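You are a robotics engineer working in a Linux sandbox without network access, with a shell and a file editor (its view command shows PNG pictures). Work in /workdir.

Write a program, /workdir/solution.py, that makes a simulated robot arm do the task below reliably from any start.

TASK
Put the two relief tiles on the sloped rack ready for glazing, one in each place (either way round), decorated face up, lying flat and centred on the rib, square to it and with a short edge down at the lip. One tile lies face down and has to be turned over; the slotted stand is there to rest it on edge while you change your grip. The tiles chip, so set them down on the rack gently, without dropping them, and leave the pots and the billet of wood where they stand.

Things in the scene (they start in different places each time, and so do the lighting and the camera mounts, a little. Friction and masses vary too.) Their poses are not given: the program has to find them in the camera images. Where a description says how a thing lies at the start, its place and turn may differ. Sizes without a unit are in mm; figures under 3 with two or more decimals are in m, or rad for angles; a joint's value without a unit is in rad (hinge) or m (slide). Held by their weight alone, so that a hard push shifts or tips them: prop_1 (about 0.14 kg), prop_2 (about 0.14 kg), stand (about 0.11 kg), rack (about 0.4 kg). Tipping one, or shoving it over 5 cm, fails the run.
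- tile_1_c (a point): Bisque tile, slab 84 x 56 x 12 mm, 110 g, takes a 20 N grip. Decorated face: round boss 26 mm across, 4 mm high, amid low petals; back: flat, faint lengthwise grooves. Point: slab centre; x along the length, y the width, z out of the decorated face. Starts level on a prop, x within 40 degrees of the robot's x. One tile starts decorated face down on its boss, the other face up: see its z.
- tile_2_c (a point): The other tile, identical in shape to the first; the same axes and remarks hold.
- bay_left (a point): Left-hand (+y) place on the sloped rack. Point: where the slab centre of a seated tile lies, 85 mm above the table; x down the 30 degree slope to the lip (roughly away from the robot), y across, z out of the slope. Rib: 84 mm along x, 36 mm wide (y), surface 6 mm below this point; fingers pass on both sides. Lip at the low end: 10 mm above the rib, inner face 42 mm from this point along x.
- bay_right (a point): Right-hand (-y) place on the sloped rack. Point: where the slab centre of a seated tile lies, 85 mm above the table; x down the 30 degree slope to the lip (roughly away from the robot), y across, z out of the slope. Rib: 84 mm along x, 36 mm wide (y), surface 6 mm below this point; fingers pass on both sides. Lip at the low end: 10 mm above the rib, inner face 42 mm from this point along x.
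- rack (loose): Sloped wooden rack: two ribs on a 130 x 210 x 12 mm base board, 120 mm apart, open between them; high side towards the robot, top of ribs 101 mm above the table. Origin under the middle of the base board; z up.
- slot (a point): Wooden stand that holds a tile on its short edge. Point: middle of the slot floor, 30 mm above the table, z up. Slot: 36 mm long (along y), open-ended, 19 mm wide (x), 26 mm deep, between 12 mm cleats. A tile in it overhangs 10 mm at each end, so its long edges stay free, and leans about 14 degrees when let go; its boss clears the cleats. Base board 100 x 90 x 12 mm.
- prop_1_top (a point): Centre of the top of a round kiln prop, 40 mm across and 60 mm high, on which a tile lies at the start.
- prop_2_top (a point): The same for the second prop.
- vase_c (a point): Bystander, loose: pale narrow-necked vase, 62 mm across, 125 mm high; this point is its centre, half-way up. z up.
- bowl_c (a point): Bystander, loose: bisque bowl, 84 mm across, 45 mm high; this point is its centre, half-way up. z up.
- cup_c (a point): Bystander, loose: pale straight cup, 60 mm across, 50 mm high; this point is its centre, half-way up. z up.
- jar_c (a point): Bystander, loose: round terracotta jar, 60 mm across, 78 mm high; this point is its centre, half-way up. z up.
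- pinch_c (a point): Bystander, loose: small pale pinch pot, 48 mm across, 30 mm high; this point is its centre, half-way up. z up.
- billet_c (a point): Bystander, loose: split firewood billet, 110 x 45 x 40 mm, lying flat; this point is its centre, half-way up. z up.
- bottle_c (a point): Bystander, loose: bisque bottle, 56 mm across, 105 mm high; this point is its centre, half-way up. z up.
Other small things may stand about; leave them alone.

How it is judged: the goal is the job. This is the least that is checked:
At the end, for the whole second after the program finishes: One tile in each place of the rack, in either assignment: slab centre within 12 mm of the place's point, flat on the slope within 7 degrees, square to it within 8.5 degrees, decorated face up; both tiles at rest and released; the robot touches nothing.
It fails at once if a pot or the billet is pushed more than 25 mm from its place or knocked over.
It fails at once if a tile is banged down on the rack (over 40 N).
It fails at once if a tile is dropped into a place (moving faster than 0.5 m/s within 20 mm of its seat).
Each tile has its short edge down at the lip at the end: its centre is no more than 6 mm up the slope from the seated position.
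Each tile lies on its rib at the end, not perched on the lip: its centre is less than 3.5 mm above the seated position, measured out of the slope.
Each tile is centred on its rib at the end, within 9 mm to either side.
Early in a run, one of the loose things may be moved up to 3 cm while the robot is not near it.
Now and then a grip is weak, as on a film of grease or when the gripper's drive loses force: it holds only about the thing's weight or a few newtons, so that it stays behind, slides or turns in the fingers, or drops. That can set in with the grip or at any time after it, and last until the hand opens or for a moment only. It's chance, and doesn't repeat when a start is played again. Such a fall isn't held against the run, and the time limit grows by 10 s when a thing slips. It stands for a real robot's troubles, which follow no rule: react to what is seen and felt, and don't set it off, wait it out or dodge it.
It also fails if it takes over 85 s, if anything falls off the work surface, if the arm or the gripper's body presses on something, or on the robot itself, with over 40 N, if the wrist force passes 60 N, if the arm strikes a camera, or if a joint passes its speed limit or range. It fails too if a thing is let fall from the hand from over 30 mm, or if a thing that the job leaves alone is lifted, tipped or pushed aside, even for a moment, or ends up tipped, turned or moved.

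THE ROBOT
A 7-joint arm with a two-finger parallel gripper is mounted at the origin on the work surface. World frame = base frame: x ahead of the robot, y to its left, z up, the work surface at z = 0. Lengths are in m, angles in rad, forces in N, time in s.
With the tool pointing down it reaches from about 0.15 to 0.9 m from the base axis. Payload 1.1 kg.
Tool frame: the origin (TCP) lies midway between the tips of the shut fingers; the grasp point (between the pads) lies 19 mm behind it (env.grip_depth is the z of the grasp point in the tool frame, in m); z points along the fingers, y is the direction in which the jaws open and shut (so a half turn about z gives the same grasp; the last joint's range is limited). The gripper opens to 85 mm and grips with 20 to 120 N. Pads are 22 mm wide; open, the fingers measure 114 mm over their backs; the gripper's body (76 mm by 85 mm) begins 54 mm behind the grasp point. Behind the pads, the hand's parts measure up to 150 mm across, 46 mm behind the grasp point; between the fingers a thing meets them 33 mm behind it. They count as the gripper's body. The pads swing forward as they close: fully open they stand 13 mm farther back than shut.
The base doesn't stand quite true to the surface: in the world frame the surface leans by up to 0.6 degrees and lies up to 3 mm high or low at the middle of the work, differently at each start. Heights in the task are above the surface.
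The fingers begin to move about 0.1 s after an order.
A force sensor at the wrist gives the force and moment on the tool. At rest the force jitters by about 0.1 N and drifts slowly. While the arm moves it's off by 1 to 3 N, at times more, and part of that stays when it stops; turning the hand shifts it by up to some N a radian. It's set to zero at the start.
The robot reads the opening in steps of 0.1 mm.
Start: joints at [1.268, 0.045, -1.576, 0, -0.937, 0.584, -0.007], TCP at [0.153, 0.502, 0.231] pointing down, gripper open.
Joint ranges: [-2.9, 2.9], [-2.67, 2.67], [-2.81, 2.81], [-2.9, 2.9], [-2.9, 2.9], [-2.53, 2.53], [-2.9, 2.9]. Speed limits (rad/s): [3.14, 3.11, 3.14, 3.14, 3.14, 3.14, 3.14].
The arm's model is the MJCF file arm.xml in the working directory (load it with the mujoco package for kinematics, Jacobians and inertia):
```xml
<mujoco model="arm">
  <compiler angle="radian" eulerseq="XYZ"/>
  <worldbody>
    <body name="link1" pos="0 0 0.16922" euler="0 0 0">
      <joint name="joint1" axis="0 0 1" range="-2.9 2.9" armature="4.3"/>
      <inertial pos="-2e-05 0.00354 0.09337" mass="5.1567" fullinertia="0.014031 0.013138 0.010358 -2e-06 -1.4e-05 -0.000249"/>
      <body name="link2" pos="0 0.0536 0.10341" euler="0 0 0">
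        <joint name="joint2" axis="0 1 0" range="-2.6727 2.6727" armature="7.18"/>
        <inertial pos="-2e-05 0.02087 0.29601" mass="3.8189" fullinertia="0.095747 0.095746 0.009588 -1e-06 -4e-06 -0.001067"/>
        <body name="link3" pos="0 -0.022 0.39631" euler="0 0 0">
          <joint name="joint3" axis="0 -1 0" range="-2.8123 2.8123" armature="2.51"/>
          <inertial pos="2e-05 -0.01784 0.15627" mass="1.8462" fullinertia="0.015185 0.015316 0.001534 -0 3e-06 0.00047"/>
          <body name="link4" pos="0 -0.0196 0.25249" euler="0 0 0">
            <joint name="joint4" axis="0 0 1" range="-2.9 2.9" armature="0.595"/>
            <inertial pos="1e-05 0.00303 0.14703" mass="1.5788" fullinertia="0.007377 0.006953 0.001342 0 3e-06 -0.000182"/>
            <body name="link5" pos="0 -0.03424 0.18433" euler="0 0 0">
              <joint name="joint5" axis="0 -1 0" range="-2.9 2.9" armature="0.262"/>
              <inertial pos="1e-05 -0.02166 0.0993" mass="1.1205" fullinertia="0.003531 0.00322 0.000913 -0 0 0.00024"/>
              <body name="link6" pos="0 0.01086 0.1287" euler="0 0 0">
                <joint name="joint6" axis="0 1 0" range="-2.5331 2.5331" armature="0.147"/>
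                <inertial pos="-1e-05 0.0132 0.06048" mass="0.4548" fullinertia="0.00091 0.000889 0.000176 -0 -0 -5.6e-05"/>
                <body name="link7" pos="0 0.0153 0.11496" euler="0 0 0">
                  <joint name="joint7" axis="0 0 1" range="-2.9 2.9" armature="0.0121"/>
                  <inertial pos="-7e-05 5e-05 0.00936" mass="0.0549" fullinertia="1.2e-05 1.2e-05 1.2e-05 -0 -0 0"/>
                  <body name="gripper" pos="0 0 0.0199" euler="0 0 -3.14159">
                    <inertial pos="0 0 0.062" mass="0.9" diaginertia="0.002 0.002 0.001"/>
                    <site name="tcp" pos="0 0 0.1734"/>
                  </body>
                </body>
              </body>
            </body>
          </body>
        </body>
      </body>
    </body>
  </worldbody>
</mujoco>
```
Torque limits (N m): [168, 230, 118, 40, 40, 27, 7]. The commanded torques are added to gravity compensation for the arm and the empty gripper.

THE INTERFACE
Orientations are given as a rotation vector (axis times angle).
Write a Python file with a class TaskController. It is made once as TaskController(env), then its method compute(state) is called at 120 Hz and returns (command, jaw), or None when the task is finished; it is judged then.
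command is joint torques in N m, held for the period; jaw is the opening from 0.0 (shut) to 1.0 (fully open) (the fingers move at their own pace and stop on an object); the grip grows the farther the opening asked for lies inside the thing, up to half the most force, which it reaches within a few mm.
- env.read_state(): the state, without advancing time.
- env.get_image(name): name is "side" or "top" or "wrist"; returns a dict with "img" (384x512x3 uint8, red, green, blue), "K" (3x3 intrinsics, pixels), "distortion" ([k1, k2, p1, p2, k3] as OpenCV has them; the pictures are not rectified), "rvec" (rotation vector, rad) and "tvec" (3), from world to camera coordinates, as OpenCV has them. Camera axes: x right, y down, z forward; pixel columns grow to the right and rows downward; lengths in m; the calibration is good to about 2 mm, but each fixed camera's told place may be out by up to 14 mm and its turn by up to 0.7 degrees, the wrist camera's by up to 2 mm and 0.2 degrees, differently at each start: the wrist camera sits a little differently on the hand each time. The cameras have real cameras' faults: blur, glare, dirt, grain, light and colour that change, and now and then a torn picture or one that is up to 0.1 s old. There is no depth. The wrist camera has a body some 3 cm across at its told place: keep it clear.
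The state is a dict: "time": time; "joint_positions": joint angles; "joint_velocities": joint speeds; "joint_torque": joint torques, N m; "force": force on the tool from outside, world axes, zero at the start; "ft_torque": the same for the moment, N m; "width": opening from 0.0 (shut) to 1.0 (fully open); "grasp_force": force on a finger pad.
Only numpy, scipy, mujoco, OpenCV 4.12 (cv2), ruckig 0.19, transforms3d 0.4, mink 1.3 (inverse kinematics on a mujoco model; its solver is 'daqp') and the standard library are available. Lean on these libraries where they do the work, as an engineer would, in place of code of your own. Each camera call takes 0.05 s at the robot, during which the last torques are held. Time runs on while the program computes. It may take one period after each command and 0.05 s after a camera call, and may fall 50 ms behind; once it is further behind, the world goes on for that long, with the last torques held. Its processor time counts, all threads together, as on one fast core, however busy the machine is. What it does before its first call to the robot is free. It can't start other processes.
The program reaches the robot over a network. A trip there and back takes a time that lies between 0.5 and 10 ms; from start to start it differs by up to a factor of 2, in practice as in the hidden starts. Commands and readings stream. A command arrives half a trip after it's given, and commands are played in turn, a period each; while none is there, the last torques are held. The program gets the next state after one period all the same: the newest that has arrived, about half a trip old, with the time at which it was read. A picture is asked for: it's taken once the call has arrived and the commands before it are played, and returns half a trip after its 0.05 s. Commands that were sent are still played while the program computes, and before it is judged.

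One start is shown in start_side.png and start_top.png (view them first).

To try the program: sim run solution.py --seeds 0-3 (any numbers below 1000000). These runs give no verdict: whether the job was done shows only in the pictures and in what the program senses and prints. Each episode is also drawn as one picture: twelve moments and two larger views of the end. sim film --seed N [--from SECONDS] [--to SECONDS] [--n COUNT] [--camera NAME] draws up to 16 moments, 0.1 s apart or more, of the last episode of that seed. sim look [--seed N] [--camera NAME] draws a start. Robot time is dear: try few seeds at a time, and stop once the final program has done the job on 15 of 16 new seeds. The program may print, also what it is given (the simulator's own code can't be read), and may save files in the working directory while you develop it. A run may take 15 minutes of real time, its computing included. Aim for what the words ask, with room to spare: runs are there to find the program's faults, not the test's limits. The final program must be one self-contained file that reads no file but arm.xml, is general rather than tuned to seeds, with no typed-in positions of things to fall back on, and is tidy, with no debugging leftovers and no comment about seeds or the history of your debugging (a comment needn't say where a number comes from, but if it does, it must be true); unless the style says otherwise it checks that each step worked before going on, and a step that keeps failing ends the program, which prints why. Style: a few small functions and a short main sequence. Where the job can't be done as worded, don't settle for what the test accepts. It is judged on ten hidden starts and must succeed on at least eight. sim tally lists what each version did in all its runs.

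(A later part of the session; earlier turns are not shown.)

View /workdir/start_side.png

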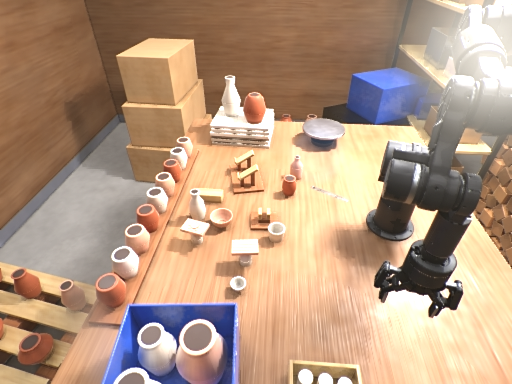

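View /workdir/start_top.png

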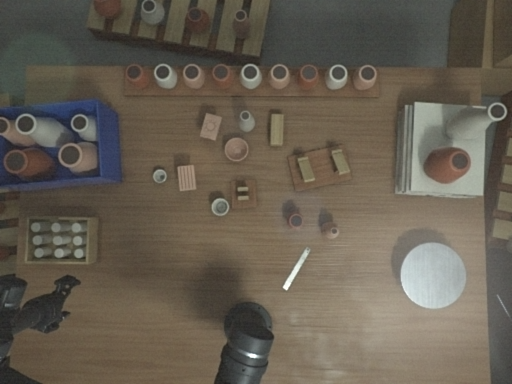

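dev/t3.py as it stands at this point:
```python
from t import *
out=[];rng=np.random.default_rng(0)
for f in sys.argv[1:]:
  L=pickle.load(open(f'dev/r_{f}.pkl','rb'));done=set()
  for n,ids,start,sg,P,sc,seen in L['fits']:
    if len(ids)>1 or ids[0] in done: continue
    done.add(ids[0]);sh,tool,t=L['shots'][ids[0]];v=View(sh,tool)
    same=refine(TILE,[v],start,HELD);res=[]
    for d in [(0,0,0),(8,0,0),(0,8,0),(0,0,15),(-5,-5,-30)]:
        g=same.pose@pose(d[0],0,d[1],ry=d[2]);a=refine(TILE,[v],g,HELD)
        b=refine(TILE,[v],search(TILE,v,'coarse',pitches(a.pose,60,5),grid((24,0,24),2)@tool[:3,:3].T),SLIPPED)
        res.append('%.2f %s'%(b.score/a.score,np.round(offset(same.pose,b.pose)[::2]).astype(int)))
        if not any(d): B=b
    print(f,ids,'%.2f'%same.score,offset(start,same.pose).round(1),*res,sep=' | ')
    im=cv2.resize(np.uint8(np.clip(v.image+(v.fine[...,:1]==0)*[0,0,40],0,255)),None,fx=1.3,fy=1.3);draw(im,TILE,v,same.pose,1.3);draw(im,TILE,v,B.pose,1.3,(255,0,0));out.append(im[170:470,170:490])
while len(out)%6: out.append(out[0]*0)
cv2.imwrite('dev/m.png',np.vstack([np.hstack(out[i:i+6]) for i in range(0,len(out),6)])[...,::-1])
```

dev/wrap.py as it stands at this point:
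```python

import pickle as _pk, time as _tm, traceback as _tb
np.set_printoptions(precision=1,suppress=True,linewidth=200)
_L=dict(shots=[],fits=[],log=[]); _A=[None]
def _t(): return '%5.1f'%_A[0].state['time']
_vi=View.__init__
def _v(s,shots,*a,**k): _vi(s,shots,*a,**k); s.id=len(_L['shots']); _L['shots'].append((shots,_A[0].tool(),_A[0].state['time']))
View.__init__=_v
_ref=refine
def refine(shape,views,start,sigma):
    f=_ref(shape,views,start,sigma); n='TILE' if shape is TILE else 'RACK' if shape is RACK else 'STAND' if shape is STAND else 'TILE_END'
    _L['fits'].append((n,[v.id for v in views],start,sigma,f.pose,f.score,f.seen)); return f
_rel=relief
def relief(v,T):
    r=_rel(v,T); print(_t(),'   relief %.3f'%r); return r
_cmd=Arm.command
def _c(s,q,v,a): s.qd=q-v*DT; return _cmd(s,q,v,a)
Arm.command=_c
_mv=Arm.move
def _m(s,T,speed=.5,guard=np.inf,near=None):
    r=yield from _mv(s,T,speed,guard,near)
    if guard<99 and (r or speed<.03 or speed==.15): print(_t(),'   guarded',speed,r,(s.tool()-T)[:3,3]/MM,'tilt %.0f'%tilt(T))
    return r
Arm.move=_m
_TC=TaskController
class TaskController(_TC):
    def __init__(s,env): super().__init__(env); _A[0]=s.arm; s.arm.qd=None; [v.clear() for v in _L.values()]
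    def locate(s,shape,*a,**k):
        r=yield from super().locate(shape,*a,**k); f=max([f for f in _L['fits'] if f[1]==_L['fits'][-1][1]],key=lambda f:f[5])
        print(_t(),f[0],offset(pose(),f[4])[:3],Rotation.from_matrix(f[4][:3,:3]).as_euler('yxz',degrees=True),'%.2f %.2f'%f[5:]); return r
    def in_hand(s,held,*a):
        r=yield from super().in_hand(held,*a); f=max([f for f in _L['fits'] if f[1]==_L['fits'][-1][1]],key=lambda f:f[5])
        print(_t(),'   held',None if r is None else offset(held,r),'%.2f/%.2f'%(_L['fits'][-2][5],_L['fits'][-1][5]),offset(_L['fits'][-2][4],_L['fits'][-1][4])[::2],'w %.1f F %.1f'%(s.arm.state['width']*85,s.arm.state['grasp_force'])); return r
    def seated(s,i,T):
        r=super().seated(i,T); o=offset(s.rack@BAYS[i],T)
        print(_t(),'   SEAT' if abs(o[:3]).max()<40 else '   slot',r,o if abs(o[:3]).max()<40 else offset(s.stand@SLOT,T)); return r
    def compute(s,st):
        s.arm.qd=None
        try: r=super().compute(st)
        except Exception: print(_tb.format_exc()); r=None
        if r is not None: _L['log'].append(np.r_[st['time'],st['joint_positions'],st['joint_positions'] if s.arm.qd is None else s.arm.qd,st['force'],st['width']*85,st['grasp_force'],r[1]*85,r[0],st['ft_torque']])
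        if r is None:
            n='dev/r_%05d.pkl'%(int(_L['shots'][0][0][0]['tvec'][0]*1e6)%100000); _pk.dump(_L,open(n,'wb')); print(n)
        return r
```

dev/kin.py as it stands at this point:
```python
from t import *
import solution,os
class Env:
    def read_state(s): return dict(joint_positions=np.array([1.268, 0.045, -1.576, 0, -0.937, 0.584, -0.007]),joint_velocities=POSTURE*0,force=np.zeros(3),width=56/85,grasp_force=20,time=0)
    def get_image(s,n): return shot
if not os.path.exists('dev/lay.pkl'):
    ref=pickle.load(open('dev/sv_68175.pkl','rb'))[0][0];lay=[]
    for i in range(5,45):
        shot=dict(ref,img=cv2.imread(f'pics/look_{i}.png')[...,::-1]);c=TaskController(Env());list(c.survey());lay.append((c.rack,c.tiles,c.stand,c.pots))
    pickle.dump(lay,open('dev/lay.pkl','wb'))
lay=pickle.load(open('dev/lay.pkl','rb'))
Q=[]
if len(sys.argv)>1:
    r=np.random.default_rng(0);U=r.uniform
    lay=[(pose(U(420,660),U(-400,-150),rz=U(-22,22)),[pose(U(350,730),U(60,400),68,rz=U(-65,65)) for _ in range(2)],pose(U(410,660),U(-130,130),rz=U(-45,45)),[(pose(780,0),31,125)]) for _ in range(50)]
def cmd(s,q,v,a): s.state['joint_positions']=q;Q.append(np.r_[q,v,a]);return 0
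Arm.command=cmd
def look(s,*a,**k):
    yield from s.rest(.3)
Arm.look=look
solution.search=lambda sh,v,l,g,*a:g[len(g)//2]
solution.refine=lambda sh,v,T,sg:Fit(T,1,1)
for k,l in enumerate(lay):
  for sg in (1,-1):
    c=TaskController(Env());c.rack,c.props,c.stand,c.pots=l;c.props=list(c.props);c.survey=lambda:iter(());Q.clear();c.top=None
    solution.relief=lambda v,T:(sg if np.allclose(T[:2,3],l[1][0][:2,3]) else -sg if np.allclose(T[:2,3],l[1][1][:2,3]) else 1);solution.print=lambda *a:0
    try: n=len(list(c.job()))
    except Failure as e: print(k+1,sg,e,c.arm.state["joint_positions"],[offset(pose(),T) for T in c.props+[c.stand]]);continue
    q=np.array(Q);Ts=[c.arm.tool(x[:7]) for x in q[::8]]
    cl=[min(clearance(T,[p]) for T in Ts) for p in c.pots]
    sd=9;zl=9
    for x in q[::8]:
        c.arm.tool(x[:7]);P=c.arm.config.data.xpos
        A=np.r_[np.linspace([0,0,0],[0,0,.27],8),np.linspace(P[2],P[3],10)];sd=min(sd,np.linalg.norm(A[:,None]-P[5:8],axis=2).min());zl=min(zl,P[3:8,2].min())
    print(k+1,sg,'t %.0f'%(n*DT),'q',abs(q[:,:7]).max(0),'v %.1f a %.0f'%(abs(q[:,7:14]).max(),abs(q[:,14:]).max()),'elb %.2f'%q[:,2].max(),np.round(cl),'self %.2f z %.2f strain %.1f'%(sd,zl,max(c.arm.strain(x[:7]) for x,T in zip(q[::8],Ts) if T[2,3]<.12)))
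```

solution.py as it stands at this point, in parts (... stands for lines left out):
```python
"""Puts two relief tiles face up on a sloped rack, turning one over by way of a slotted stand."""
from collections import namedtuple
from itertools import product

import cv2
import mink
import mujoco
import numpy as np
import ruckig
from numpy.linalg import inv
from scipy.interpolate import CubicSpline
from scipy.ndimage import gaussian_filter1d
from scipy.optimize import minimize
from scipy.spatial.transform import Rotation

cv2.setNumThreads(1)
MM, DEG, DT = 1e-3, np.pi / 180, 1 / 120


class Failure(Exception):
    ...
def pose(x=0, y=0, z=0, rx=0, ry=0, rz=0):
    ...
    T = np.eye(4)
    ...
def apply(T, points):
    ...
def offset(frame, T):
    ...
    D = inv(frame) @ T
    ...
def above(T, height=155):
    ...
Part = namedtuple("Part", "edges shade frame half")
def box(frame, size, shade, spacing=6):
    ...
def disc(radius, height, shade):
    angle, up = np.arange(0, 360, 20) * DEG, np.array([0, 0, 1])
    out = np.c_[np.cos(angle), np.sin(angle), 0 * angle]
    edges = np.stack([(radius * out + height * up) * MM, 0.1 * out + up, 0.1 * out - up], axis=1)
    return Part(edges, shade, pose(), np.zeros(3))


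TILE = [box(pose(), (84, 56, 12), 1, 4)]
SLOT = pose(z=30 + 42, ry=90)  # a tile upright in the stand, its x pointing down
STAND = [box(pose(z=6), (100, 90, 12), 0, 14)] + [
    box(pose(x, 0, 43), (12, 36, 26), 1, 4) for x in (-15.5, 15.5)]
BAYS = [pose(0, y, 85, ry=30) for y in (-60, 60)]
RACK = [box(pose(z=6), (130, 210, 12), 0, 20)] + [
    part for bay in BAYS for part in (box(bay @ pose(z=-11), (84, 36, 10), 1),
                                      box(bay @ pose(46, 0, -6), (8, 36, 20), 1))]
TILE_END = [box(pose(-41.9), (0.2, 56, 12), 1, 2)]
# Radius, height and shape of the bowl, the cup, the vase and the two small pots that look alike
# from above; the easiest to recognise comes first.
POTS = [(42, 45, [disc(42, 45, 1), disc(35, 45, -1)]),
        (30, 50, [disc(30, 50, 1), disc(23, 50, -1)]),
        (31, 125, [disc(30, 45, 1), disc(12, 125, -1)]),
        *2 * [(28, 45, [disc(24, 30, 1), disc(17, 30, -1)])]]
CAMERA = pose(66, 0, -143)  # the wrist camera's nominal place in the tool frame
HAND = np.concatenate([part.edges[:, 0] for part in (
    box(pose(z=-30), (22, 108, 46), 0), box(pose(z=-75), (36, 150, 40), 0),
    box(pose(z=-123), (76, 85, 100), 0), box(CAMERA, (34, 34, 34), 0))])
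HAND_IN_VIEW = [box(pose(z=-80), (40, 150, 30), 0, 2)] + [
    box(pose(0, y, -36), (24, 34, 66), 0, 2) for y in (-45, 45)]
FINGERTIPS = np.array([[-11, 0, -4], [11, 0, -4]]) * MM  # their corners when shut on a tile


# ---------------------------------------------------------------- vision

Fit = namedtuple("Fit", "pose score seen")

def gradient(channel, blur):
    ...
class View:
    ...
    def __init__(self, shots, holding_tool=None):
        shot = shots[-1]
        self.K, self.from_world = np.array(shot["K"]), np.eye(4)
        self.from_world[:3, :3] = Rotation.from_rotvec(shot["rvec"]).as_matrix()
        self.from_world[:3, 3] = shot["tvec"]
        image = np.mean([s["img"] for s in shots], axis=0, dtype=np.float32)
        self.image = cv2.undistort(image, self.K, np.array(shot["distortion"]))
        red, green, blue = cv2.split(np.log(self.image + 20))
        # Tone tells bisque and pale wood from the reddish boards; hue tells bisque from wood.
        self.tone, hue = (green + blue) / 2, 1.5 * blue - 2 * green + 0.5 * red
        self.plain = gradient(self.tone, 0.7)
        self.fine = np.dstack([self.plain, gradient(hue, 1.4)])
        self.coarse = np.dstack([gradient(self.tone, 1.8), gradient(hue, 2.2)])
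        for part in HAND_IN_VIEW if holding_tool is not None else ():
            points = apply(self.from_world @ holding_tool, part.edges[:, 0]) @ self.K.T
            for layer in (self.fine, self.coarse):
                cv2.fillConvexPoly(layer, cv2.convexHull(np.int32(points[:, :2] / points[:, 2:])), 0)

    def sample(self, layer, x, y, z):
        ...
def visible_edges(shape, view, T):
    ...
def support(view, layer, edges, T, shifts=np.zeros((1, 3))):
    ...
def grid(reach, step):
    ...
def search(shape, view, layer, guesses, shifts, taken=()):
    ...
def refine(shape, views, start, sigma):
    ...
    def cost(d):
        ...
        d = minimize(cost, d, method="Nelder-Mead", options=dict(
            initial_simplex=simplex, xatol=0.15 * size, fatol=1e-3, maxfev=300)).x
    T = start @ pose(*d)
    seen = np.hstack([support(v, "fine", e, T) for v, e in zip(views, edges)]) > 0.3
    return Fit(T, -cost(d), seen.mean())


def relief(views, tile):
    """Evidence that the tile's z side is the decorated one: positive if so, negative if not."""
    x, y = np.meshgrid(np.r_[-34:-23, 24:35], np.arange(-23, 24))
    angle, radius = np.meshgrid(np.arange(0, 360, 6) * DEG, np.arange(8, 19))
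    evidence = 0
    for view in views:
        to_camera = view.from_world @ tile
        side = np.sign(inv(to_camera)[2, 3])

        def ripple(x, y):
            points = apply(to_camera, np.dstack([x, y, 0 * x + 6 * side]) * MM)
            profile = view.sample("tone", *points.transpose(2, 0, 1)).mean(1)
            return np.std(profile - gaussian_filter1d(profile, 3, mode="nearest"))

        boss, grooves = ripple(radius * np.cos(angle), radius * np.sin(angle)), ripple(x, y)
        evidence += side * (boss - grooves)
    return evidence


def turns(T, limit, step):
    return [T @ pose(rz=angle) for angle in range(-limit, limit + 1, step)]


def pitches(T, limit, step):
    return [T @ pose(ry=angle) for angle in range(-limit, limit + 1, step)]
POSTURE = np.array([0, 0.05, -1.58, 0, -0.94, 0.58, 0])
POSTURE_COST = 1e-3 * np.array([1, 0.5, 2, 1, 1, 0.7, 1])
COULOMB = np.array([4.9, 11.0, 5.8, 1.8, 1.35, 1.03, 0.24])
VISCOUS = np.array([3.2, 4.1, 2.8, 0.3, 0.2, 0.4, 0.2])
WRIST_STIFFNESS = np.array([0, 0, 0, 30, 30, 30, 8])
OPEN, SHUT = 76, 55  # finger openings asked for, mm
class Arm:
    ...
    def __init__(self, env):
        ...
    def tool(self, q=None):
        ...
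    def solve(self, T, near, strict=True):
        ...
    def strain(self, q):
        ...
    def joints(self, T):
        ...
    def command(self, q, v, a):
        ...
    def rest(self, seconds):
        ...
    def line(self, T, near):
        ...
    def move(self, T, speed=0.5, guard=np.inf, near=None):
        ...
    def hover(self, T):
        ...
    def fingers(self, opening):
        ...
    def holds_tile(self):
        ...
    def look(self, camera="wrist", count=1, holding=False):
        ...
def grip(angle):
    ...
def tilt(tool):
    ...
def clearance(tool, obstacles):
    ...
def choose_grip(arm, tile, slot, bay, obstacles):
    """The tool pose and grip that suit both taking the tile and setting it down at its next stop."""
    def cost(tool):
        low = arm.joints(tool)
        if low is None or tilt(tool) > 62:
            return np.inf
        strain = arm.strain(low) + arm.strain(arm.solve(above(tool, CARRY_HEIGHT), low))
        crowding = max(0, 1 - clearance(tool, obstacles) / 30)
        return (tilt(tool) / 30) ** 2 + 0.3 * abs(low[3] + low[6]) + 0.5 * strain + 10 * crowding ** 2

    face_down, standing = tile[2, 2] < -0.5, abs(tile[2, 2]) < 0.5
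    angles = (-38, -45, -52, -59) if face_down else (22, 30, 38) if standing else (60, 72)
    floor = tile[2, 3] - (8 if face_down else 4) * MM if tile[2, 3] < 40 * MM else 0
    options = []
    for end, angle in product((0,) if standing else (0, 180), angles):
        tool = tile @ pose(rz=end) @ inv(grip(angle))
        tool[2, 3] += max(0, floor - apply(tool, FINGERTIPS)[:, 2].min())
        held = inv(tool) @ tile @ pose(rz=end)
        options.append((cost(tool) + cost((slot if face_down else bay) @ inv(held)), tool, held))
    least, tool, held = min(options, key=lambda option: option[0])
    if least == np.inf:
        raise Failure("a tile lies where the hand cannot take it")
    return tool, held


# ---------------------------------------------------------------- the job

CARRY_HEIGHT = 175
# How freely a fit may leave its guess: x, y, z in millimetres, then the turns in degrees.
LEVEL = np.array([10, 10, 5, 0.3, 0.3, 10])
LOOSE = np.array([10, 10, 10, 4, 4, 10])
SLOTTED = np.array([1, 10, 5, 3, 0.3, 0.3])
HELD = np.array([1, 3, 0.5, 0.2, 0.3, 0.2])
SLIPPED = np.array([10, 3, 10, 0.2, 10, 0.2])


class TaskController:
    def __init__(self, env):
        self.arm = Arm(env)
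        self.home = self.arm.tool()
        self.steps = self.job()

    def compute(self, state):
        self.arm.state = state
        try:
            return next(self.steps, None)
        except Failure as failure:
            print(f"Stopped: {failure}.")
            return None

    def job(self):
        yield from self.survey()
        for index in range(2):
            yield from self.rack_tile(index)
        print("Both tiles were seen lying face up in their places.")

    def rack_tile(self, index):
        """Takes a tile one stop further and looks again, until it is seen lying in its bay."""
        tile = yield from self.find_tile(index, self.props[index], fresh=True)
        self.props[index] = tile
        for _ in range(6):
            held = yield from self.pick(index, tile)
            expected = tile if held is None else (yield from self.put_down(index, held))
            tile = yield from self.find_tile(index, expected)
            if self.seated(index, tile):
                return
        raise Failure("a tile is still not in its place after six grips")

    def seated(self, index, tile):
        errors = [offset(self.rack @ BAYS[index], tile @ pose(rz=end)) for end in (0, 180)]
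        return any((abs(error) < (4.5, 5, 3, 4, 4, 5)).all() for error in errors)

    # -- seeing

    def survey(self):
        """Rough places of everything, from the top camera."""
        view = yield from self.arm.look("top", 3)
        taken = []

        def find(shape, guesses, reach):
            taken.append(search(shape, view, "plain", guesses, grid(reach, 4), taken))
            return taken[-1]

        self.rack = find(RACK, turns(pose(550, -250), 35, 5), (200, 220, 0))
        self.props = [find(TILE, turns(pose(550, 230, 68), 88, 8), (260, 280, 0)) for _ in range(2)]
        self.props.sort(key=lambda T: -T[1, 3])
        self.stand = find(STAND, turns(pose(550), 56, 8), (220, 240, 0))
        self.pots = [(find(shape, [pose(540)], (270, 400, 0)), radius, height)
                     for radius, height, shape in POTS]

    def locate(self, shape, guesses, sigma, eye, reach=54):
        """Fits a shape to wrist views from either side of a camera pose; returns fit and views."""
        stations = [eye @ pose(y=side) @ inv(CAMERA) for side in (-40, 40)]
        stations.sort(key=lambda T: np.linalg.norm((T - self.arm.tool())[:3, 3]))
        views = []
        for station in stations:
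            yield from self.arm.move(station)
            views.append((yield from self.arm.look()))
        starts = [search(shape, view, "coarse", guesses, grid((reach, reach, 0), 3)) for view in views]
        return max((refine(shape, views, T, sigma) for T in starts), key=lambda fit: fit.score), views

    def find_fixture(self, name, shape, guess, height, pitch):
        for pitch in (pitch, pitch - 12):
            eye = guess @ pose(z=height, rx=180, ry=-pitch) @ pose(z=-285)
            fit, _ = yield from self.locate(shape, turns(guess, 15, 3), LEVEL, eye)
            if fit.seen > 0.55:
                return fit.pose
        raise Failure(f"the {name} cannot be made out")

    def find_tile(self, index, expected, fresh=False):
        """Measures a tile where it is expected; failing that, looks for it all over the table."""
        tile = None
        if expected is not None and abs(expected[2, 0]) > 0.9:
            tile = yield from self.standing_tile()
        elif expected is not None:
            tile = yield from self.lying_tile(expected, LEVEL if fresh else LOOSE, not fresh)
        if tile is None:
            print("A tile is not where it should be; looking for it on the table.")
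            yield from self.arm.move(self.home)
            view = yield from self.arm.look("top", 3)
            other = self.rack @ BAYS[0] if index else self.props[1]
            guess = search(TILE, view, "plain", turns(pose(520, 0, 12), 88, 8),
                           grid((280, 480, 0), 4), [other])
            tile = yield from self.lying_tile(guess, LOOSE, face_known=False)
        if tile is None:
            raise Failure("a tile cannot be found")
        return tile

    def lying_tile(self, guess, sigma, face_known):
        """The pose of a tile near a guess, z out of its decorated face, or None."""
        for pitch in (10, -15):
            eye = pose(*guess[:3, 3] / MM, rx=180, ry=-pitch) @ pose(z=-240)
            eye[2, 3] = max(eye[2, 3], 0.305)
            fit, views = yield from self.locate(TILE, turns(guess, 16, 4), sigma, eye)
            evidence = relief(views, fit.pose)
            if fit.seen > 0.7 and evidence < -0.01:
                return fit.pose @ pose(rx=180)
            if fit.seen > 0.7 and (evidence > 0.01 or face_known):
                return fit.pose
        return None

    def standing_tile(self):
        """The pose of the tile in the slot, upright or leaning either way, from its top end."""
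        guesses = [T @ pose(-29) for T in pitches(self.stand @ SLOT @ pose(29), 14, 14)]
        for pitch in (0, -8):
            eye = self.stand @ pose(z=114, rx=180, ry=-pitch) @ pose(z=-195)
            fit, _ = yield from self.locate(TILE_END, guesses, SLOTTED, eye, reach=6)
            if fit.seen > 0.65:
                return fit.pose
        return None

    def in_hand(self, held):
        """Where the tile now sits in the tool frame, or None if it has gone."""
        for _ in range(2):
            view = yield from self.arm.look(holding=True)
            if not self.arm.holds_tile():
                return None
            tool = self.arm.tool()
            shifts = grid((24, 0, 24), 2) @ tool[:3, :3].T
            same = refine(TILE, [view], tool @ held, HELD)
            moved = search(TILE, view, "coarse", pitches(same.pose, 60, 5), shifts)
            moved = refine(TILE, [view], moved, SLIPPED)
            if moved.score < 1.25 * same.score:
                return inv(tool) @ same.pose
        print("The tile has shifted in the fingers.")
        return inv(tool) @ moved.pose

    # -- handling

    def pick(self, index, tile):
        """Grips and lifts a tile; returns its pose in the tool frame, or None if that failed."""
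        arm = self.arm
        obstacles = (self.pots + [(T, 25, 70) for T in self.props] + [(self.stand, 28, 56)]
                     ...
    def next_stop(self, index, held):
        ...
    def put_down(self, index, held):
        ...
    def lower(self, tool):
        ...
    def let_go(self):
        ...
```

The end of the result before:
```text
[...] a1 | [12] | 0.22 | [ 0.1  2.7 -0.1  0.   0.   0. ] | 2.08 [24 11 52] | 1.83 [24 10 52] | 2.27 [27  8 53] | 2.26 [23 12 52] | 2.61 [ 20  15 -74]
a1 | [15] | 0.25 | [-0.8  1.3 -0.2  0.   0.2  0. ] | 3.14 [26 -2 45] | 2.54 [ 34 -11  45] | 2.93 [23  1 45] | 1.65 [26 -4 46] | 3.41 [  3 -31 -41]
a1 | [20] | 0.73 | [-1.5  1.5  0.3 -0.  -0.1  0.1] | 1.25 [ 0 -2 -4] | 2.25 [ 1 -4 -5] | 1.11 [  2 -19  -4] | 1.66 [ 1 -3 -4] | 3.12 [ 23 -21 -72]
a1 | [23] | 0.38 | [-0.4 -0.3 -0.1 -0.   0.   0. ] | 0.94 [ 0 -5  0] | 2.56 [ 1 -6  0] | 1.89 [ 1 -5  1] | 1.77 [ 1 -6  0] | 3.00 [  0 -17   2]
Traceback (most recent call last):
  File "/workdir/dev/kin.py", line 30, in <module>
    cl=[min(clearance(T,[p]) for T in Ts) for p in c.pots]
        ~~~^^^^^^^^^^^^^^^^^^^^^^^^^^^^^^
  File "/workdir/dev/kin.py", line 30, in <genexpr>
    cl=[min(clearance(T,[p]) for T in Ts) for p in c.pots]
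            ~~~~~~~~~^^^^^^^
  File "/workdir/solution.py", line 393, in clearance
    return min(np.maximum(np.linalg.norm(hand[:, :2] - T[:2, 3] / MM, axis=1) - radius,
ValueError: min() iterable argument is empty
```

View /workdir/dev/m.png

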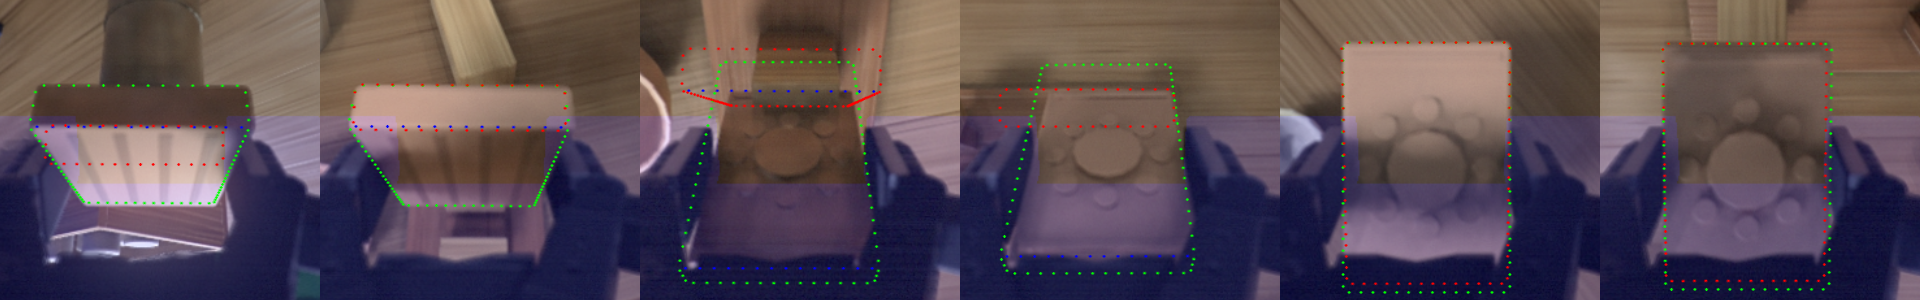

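```bash
cd /workdir; python - <<'E'
s=open('solution.py').read()
def rep(a,b,new):
    global s
    i=s.index(a);j=s.index(b,i) if b else len(s);s=s[:i]+new+s[j:]
rep('HAND_IN_VIEW =','FINGERTIPS','''PALM = box(pose(z=-95), (40, 150, 26), 0, 2).edges[:, 0]
''')
rep('        for part in HAND_IN_VIEW','            for layer','''        if holding_tool is not None:
            points = apply(self.from_world @ holding_tool, PALM) @ self.K.T
''')
s=s.replace("TILE_END = [","TILE_WITH_BOSS = TILE + [disc(13, 10, 0)]\nTILE_END = [")
s=s.replace('''def relief(''','''def explained(shape, view, T):
    """The length in pixels of the edges that the picture bears out, less that of those it lacks."""
    edges = visible_edges(shape, view, T)
    points = apply(view.from_world @ T, edges[0]) @ view.K.T
    pixels = points[:, :2] / points[:, 2:]
    length = KDTree(pixels).query(pixels, 2)[0][:, 1]
    return length @ (np.minimum(support(view, "fine", edges, T)[0], 1.2) - 0.2)


def relief(''').replace("from scipy.spatial.transform","from scipy.spatial import KDTree\nfrom scipy.spatial.transform")
s=s.replace('''def turns(''','''def held_fits(view, tool, held):
    """The best tile pose if it has stayed put in the fingers, and the best if it may have moved."""
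    same = refine(TILE_WITH_BOSS, [view], tool @ held, HELD).pose
    shifts = grid((21, 0, 21), 1.5) @ tool[:3, :3].T
    merit = partial(explained, TILE_WITH_BOSS, view)
    starts = [search(TILE_WITH_BOSS, view, "coarse", [T], shifts) for T in pitches(same, 60, 6)]
    moved = max((refine(TILE_WITH_BOSS, [view], T, SLIPPED).pose
                 for T in sorted(starts, key=merit)[-3:]), key=merit)
    return same, moved, merit(moved) / max(merit(same), 1)


def turns(''').replace("from itertools","from functools import partial\nfrom itertools")
rep('            shifts = grid((24','    # -- handling','''            same, moved, gain = held_fits(view, tool, held)
            if gain < 1.25:
                return inv(tool) @ same
        print("The tile has shifted in the fingers.")
        return inv(tool) @ moved

''')
open('solution.py','w').write(s)
s=open('dev/t3.py').read()
rep('    same=refine','while len','''    same,B,g=held_fits(v,tool,inv(tool)@start);res=['%.0f %.2f %s'%(explained(TILE_WITH_BOSS,v,B),g,offset(same,B)[::2].round(1))];ref=same if g<1.25 else B;t=time.process_time()
    for d in [(5,0,0),(0,5,0),(0,0,8),(0,0,-15),(-5,-5,-30),(5,5,40)]:
        a,b,g=held_fits(v,tool,inv(tool)@ref@pose(d[0],0,d[1],ry=d[2]))
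        res.append('%.1f %s'%(min(g,9),np.round(offset(ref,b)[::2]).astype(int)))
    print(f,ids,'%.2f'%((time.process_time()-t)/6),*res,sep=' | ')
    im=cv2.resize(np.uint8(np.clip(v.image+(v.fine[...,:1]==0)*[0,0,40],0,255)),None,fx=1.3,fy=1.3);draw(im,TILE_WITH_BOSS,v,same,1.3);draw(im,TILE_WITH_BOSS,v,B,1.3,(255,0,0));out.append(im[170:470,170:490])
''')
open('dev/t3.py','w').write(s)
w=open('dev/wrap.py').read()
w=w.replace("'%.2f/%.2f'%(_L['fits'][-2][5],_L['fits'][-1][5]),offset(_L['fits'][-2][4],_L['fits'][-1][4])[::2]","_A[1:]and _A.pop()")
w=w.replace("_cmd=Arm","""_hf=held_fits
def held_fits(*a):
    r=_hf(*a); del _A[1:]; _A.append('gain %.2f %s'%(r[2],offset(r[0],r[1])[::2])); return r
_cmd=Arm""").replace("else 'TILE_END'","else 'TILE_END' if shape is TILE_END else 'TILE_WITH_BOSS'")
open('dev/wrap.py','w').write(w)
E
sed -i "s/'TILE_END')/'TILE_END','TILE_WITH_BOSS')/" dev/show.py
sed -i 's/clearance(T,\[p\])/clearance(T,[p,(pose(9000),1,1)])/; s/^solution.refine/solution.held_fits=lambda v,t,h:(t@h,t@h,1)\nsolution.refine/' dev/kin.py
export OPENBLAS_NUM_THREADS=1; python dev/kin.py > dev/k0.txt & python dev/t3.py a1; wait; cat dev/k0.txt
```

View /workdir/dev/m.png

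```text
a1 | [3] | 0.29 | 447 1.00 [ 0.  -0.   0.1] | 1.0 [0 0 0] | 8.5 [0 0 0] | 3.8 [0 0 0] | 2.9 [0 0 0] | 2.2 [-17  -6  -2] | 9.0 [0 0 0]
a1 | [6] | 0.34 | 546 1.01 [-0.4 -0.1 -0.2] | 1.0 [-1  0  0] | 9.0 [6 2 1] | 9.0 [-1  0  0] | 8.1 [  5  14 -15] | 4.5 [-10  -5   0] | 9.0 [-1  0  0]
a1 | [12] | 0.31 | 319 2.34 [-6.5 25.6 29.7] | 2.4 [ -4  17 -30] | 5.8 [  3  18 -29] | 3.0 [  4  13 -37] | 1.8 [  9  15 -31] | 8.3 [-11  17 -30] | 4.4 [15  7 68]
a1 | [15] | 0.30 | 337 3.59 [-6.5 -4.7  6.3] | 1.1 [0 0 0] | 1.2 [0 0 0] | 1.3 [0 0 0] | 2.1 [0 0 0] | 2.2 [0 0 0] | 9.0 [0 0 0]
a1 | [20] | 0.37 | 500 1.01 [ 0.3  0.  -2.1] | 1.0 [ 0  0 -2] | 1.1 [ 0  0 -2] | 1.1 [ 0  0 -1] | 1.4 [ 0  0 -2] | 9.0 [ 0  0 -2] | 3.5 [ 0  0 -2]
a1 | [23] | 0.31 | 465 1.02 [ 0.1 -1.  -1. ] | 1.9 [ 0 -1 -1] | 1.3 [ 0 -1 -1] | 1.0 [ 0 -1 -3] | 1.3 [ 0 -1 -2] | 9.0 [ 0 -1 -1] | 2.7 [ 0 -1 -1]
1 1 t 50 q [1.27 0.93 2.38 0.77 1.21 1.74 1.86] v 1.8 a 6 elb -1.00 [ 13.  83. 103.] self 0.29 z 0.18 strain 0.4
1 -1 t 50 q [1.27 0.71 2.25 0.83 1.2  1.08 1.53] v 1.8 a 6 elb -1.31 [ 13.  63. 103.] self 0.35 z 0.18 strain 0.4
2 1 t 52 q [1.27 0.68 2.28 0.54 1.21 1.29 1.16] v 1.8 a 5 elb -1.12 [46. 33. 29.] self 0.32 z 0.16 strain 0.3
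2 -1 t 51 q [1.27 1.19 2.2  0.55 1.21 2.13 1.26] v 1.7 a 5 elb -0.61 [46. 47. 29.] self 0.37 z 0.18 strain 1.0
3 1 t 50 q [1.27 0.81 2.32 0.79 1.23 1.57 1.25] v 1.7 a 5 elb -1.13 [16. 27. 18.] self 0.31 z 0.18 strain 0.3
3 -1 t 52 q [1.27 0.69 2.24 1.63 1.23 1.27 2.17] v 1.8 a 5 elb -1.13 [17. 24. 18.] self 0.32 z 0.18 strain 0.2
4 1 t 49 q [1.27 0.73 2.52 1.06 1.34 1.41 2.06] v 1.8 a 5 elb -1.22 [19. 22. 49.] self 0.28 z 0.20 strain 0.1
4 -1 t 50 q [1.27 0.88 2.52 1.06 1.34 1.63 2.06] v 1.8 a 5 elb -1.01 [20. 22. 83.] self 0.28 z 0.20 strain 0.1
5 1 t 55 q [1.27 0.71 2.41 1.24 1.43 1.53 1.16] v 1.8 a 5 elb -1.19 [39. 32. 66.] self 0.32 z 0.18 strain 0.2
5 -1 t 56 q [1.27 0.77 2.41 1.24 1.43 1.53 1.16] v 1.8 a 5 elb -1.11 [ 42.  30. 105.] self 0.32 z 0.18 strain 0.2
6 1 t 50 q [1.27 0.65 2.47 1.19 1.3  1.26 1.73] v 1.8 a 6 elb -1.34 [25. 59. 29.] self 0.25 z 0.20 strain 0.2
6 -1 t 58 q [1.27 0.86 2.49 1.3  1.49 1.7  1.13] v 1.8 a 6 elb -0.99 [25. 52. 29.] self 0.29 z 0.18 strain 0.1
7 1 t 51 q [1.27 1.04 2.51 0.71 1.29 1.85 1.25] v 1.7 a 6 elb -0.84 [42. 19. 31.] self 0.29 z 0.18 strain 0.3
7 -1 t 50 q [1.27 0.85 2.51 0.71 1.29 1.44 1.2 ] v 1.7 a 6 elb -1.12 [66. 19. 31.] self 0.29 z 0.18 strain 0.3
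8 1 t 50 q [1.27 1.1  2.36 0.63 1.27 2.02 1.71] v 1.8 a 5 elb -0.75 [17. 17. 59.] self 0.31 z 0.18 strain 0.9
8 -1 t 49 q [1.27 0.63 2.36 1.04 1.27 1.27 1.08] v 1.8 a 5 elb -1.29 [18. 18. 59.] self 0.31 z 0.18 strain 0.9
9 1 t 57 q [1.27 0.99 2.41 1.32 1.48 1.76 1.4 ] v 1.8 a 5 elb -0.81 [72. 67. 90.] self 0.27 z 0.18 strain 0.2
9 -1 t 56 q [1.27 0.71 2.41 1.32 1.48 1.61 1.44] v 1.8 a 5 elb -1.19 [66. 88. 82.] self 0.27 z 0.18 strain 0.2
10 1 t 51 q [1.27 0.83 2.19 0.34 1.19 1.6  0.85] v 1.7 a 5 elb -1.03 [29. 39. 82.] self 0.36 z 0.16 strain 0.4
10 -1 t 50 q [1.27 0.83 2.19 0.34 1.19 1.6  0.85] v 1.8 a 5 elb -1.03 [ 29.  44. 104.] self 0.36 z 0.16 strain 0.4
11 1 t 57 q [1.27 0.6  2.58 1.2  1.64 1.8  1.09] v 1.8 a 5 elb -1.23 [ 66.  20. 155.] self 0.24 z 0.18 strain 0.1
11 -1 t 58 q [1.27 0.75 2.58 1.2  1.64 1.8  1.15] v 1.8 a 5 elb -1.14 [ 66.  22. 135.] self 0.24 z 0.18 strain 0.1
12 1 t 54 q [1.27 1.02 2.52 0.33 1.31 1.82 1.31] v 1.8 a 5 elb -0.72 [ 71.  75. 109.] self 0.21 z 0.16 strain 0.3
12 -1 t 52 q [1.27 0.66 2.52 0.36 1.31 1.39 1.  ] v 1.8 a 5 elb -1.25 [71. 75. 69.] self 0.21 z 0.16 strain 0.3
13 1 t 56 q [1.27 0.79 2.49 1.28 1.98 2.01 1.27] v 1.8 a 5 elb -1.06 [37. 28. 40.] self 0.25 z 0.20 strain 0.3
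13 -1 t 55 q [1.27 0.61 2.47 1.28 1.98 2.01 1.27] v 1.8 a 5 elb -1.26 [ 46.  28. 122.] self 0.26 z 0.20 strain 0.3
14 1 t 50 q [1.27 0.52 2.52 1.07 1.39 0.91 2.48] v 1.8 a 5 elb -1.33 [57. 14. 43.] self 0.23 z 0.18 strain 0.4
14 -1 t 49 q [1.27 0.64 2.5  0.96 1.31 1.27 2.05] v 1.8 a 5 elb -1.34 [58. 14. 42.] self 0.24 z 0.20 strain 0.1
15 1 t 49 q [1.27 0.82 2.55 0.43 1.33 1.56 0.99] v 1.7 a 5 elb -1.16 [ 55.  41. 139.] self 0.26 z 0.18 strain 0.8
15 -1 t 49 q [1.27 0.69 2.55 0.43 1.33 1.31 0.99] v 1.8 a 5 elb -1.36 [ 55.  41. 174.] self 0.26 z 0.18 strain 0.8
16 1 t 50 q [1.27 0.98 2.41 1.24 1.23 1.85 1.85] v 1.8 a 5 elb -0.87 [57. 28. 29.] self 0.28 z 0.20 strain 0.2
16 -1 t 50 q [1.27 0.68 2.3  1.24 1.23 1.32 1.85] v 1.8 a 5 elb -1.29 [57. 30. 29.] self 0.35 z 0.20 strain 0.1
17 1 t 49 q [1.27 0.6  2.51 1.12 1.3  1.07 1.93] v 1.8 a 5 elb -1.30 [128.  52.  51.] self 0.29 z 0.20 strain 0.1
17 -1 t 50 q [1.27 0.6  2.51 1.12 1.3  1.2  1.93] v 1.8 a 5 elb -1.40 [123.  34.  75.] self 0.29 z 0.20 strain 0.1
18 1 t 51 q [1.27 0.7  2.36 1.03 1.2  1.17 1.12] v 1.8 a 6 elb -1.10 [29. 23. 29.] self 0.33 z 0.18 strain 0.5
18 -1 t 56 q [1.27 1.12 2.29 1.4  1.97 2.02 1.48] v 1.8 a 5 elb -0.66 [29. 22. 29.] self 0.28 z 0.20 strain 0.5
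19 1 t 57 q [1.27 0.62 2.46 1.11 1.56 1.61 2.77] v 1.8 a 5 elb -1.31 [44. 29. 63.] self 0.28 z 0.18 strain 0.5
19 -1 t 50 q [1.27 0.9  2.53 1.2  1.24 1.55 1.65] v 1.8 a 6 elb -0.99 [48. 29. 61.] self 0.23 z 0.20 strain 0.3
20 1 t 53 q [1.27 0.63 2.2  1.18 1.46 1.41 1.55] v 1.5 a 5 elb -1.20 [45. 59. 16.] self 0.34 z 0.18 strain 0.5
20 -1 t 51 q [1.27 0.96 2.1  0.81 1.18 1.72 1.7 ] v 1.8 a 5 elb -0.96 [54. 57. 16.] self 0.39 z 0.18 strain 0.6
21 1 t 53 q [1.27 1.27 2.58 1.14 1.28 2.25 1.69] v 1.8 a 5 elb -0.41 [59. 94. 65.] self 0.21 z 0.20 strain 0.4
21 -1 t 57 q [1.27 0.72 2.53 1.14 1.62 1.73 1.08] v 1.8 a 5 elb -1.18 [59. 94. 65.] self 0.25 z 0.18 strain 0.2
22 1 t 57 q [1.27 0.64 2.46 1.2  1.51 1.61 2.08] v 1.8 a 5 elb -1.28 [45. 17. 40.] self 0.30 z 0.18 strain 0.2
22 -1 t 49 q [1.27 0.64 2.44 1.19 1.28 1.27 1.2 ] v 1.8 a 6 elb -1.28 [52. 19. 40.] self 0.29 z 0.18 strain 0.3
23 1 t 55 q [1.27 0.99 2.48 0.97 2.12 1.96 1.27] v 1.8 a 5 elb -0.86 [60. 46. 29.] self 0.19 z 0.20 strain 0.6
23 -1 t 50 q [1.27 0.61 2.53 1.1  1.34 1.04 1.19] v 1.8 a 6 elb -1.48 [ 63.  49. 118.] self 0.25 z 0.18 strain 0.6
24 1 t 50 q [1.27 0.87 2.4  0.35 1.23 1.6  1.39] v 1.8 a 5 elb -0.93 [19. 51. 52.] self 0.26 z 0.16 strain 0.3
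24 -1 t 49 q [1.27 0.65 2.4  0.34 1.23 1.3  0.94] v 1.8 a 5 elb -1.27 [17. 51. 59.] self 0.26 z 0.16 strain 0.3
25 1 t 54 q [1.27 0.71 2.54 0.59 1.35 1.4  2.14] v 1.8 a 5 elb -1.33 [12. 35. 80.] self 0.19 z 0.16 strain 0.3
25 -1 t 52 q [1.27 0.71 2.54 0.38 1.35 1.4  1.03] v 1.8 a 5 elb -1.42 [14. 36. 72.] self 0.19 z 0.16 strain 0.3
26 1 t 53 q [1.27 0.57 2.23 1.48 1.83 1.78 1.53] v 1.5 a 5 elb -1.27 [80. 25. 34.] self 0.37 z 0.20 strain 0.5
26 -1 t 51 q [1.27 1.14 2.2  0.8  1.19 2.08 1.59] v 1.8 a 5 elb -0.69 [80. 23. 34.] self 0.35 z 0.18 strain 0.5
27 1 t 56 q [1.27 0.92 2.43 1.11 2.1  2.   1.24] v 1.8 a 5 elb -0.96 [ 53.  46. 103.] self 0.21 z 0.20 strain 0.5
27 -1 t 56 q [1.27 1.05 2.43 1.11 2.1  2.   1.24] v 1.8 a 5 elb -0.77 [ 58.  46. 120.] self 0.21 z 0.20 strain 0.5
28 1 t 50 q [1.27 0.77 2.2  0.44 1.26 1.47 1.  ] v 1.8 a 5 elb -1.13 [28. 50. 70.] self 0.37 z 0.18 strain 0.9
28 -1 t 50 q [1.27 1.07 2.2  0.44 1.23 1.99 1.02] v 1.8 a 5 elb -0.80 [ 28.  42. 104.] self 0.37 z 0.18 strain 0.9
29 1 t 50 q [1.27 0.59 2.53 1.37 1.32 1.15 1.33] v 1.8 a 6 elb -1.27 [29. 28. 93.] self 0.27 z 0.18 strain 0.5
29 -1 t 49 q [1.27 0.66 2.53 0.58 1.32 1.28 1.1 ] v 1.8 a 6 elb -1.38 [26. 28. 73.] self 0.27 z 0.18 strain 0.5
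30 1 t 53 q [1.27 0.71 2.47 0.39 1.29 1.35 0.86] v 1.8 a 5 elb -1.08 [59. 42. 93.] self 0.22 z 0.16 strain 0.3
30 -1 t 54 q [1.27 0.89 2.47 0.38 1.29 1.65 0.86] v 1.8 a 5 elb -0.91 [59. 42. 93.] self 0.22 z 0.16 strain 0.3
31 1 t 49 q [1.27 0.68 2.54 0.83 1.35 1.23 1.52] v 1.8 a 5 elb -1.36 [45. 26. 67.] self 0.28 z 0.18 strain 0.2
31 -1 t 49 q [1.27 1.   2.54 0.83 1.35 1.82 1.52] v 1.8 a 5 elb -0.90 [57. 29. 24.] self 0.28 z 0.18 strain 0.2
32 1 t 51 q [1.27 1.   2.21 0.46 1.21 1.8  1.07] v 1.8 a 5 elb -0.89 [45. 57. 29.] self 0.37 z 0.18 strain 0.9
32 -1 t 50 q [1.27 0.78 2.21 0.52 1.2  1.48 1.08] v 1.8 a 5 elb -1.21 [45. 57. 29.] self 0.37 z 0.18 strain 0.9
33 1 t 50 q [1.27 0.68 2.36 0.38 1.19 1.35 1.13] v 1.8 a 5 elb -1.23 [50. 32. 98.] self 0.28 z 0.16 strain 0.3
33 -1 t 51 q [1.27 0.68 2.36 0.4  1.19 1.35 1.28] v 1.8 a 5 elb -1.23 [ 50.  29. 153.] self 0.28 z 0.16 strain 0.3
34 1 t 56 q [1.27 0.73 2.34 1.41 1.37 1.53 1.31] v 1.7 a 5 elb -1.14 [32. 28. 26.] self 0.30 z 0.18 strain 0.2
34 -1 t 56 q [1.27 0.71 2.34 1.41 1.37 1.53 1.4 ] v 1.8 a 5 elb -1.14 [35. 30. 26.] self 0.30 z 0.18 strain 0.2
35 1 t 53 q [1.27 0.71 2.42 0.55 1.71 1.56 1.07] v 1.8 a 5 elb -1.20 [45. 62. 34.] self 0.21 z 0.18 strain 0.4
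35 -1 t 49 q [1.27 0.83 2.5  0.44 1.3  1.59 1.2 ] v 1.8 a 5 elb -1.14 [ 65.  67. 127.] self 0.28 z 0.18 strain 0.8
36 1 t 50 q [1.27 0.71 2.11 0.91 1.27 1.33 1.62] v 1.8 a 5 elb -1.19 [33. 15. 61.] self 0.35 z 0.18 strain 0.1
36 -1 t 51 q [1.4  0.71 2.6  1.34 1.27 1.33 1.62] v 1.8 a 5 elb -1.19 [33. 18. 51.] self 0.26 z 0.18 strain 0.4
37 1 t 49 q [1.27 0.72 2.55 0.57 1.3  1.2  1.5 ] v 1.8 a 6 elb -1.07 [28. 22. 79.] self 0.26 z 0.18 strain 0.5
37 -1 t 54 q [1.27 0.63 2.48 0.89 1.69 1.59 1.39] v 1.8 a 5 elb -1.18 [ 49.  20. 140.] self 0.20 z 0.18 strain 0.4
38 1 t 51 q [1.27 0.45 2.45 1.21 1.28 0.81 1.99] v 1.8 a 5 elb -1.41 [ 74.  36. 155.] self 0.31 z 0.20 strain 0.2
38 -1 t 51 q [1.27 1.1  2.45 1.07 1.28 1.98 1.99] v 1.8 a 5 elb -0.69 [ 74.  36. 161.] self 0.31 z 0.20 strain 0.1
39 1 t 51 q [1.27 1.09 2.49 1.23 1.21 1.99 1.61] v 1.8 a 5 elb -0.72 [52. 15. 65.] self 0.24 z 0.20 strain 0.4
39 -1 t 50 q [1.27 0.66 2.49 1.23 1.21 1.3  1.61] v 1.8 a 7 elb -1.26 [52. 15. 65.] self 0.24 z 0.20 strain 0.4
40 1 t 52 q [1.27 0.72 2.57 0.35 1.34 1.39 1.48] v 1.8 a 5 elb -1.13 [ 66.  32. 153.] self 0.19 z 0.16 strain 0.4
40 -1 t 51 q [1.27 0.7  2.57 0.36 1.34 1.38 0.98] v 1.8 a 5 elb -1.27 [ 66.  32. 153.] self 0.19 z 0.16 strain 0.4
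```

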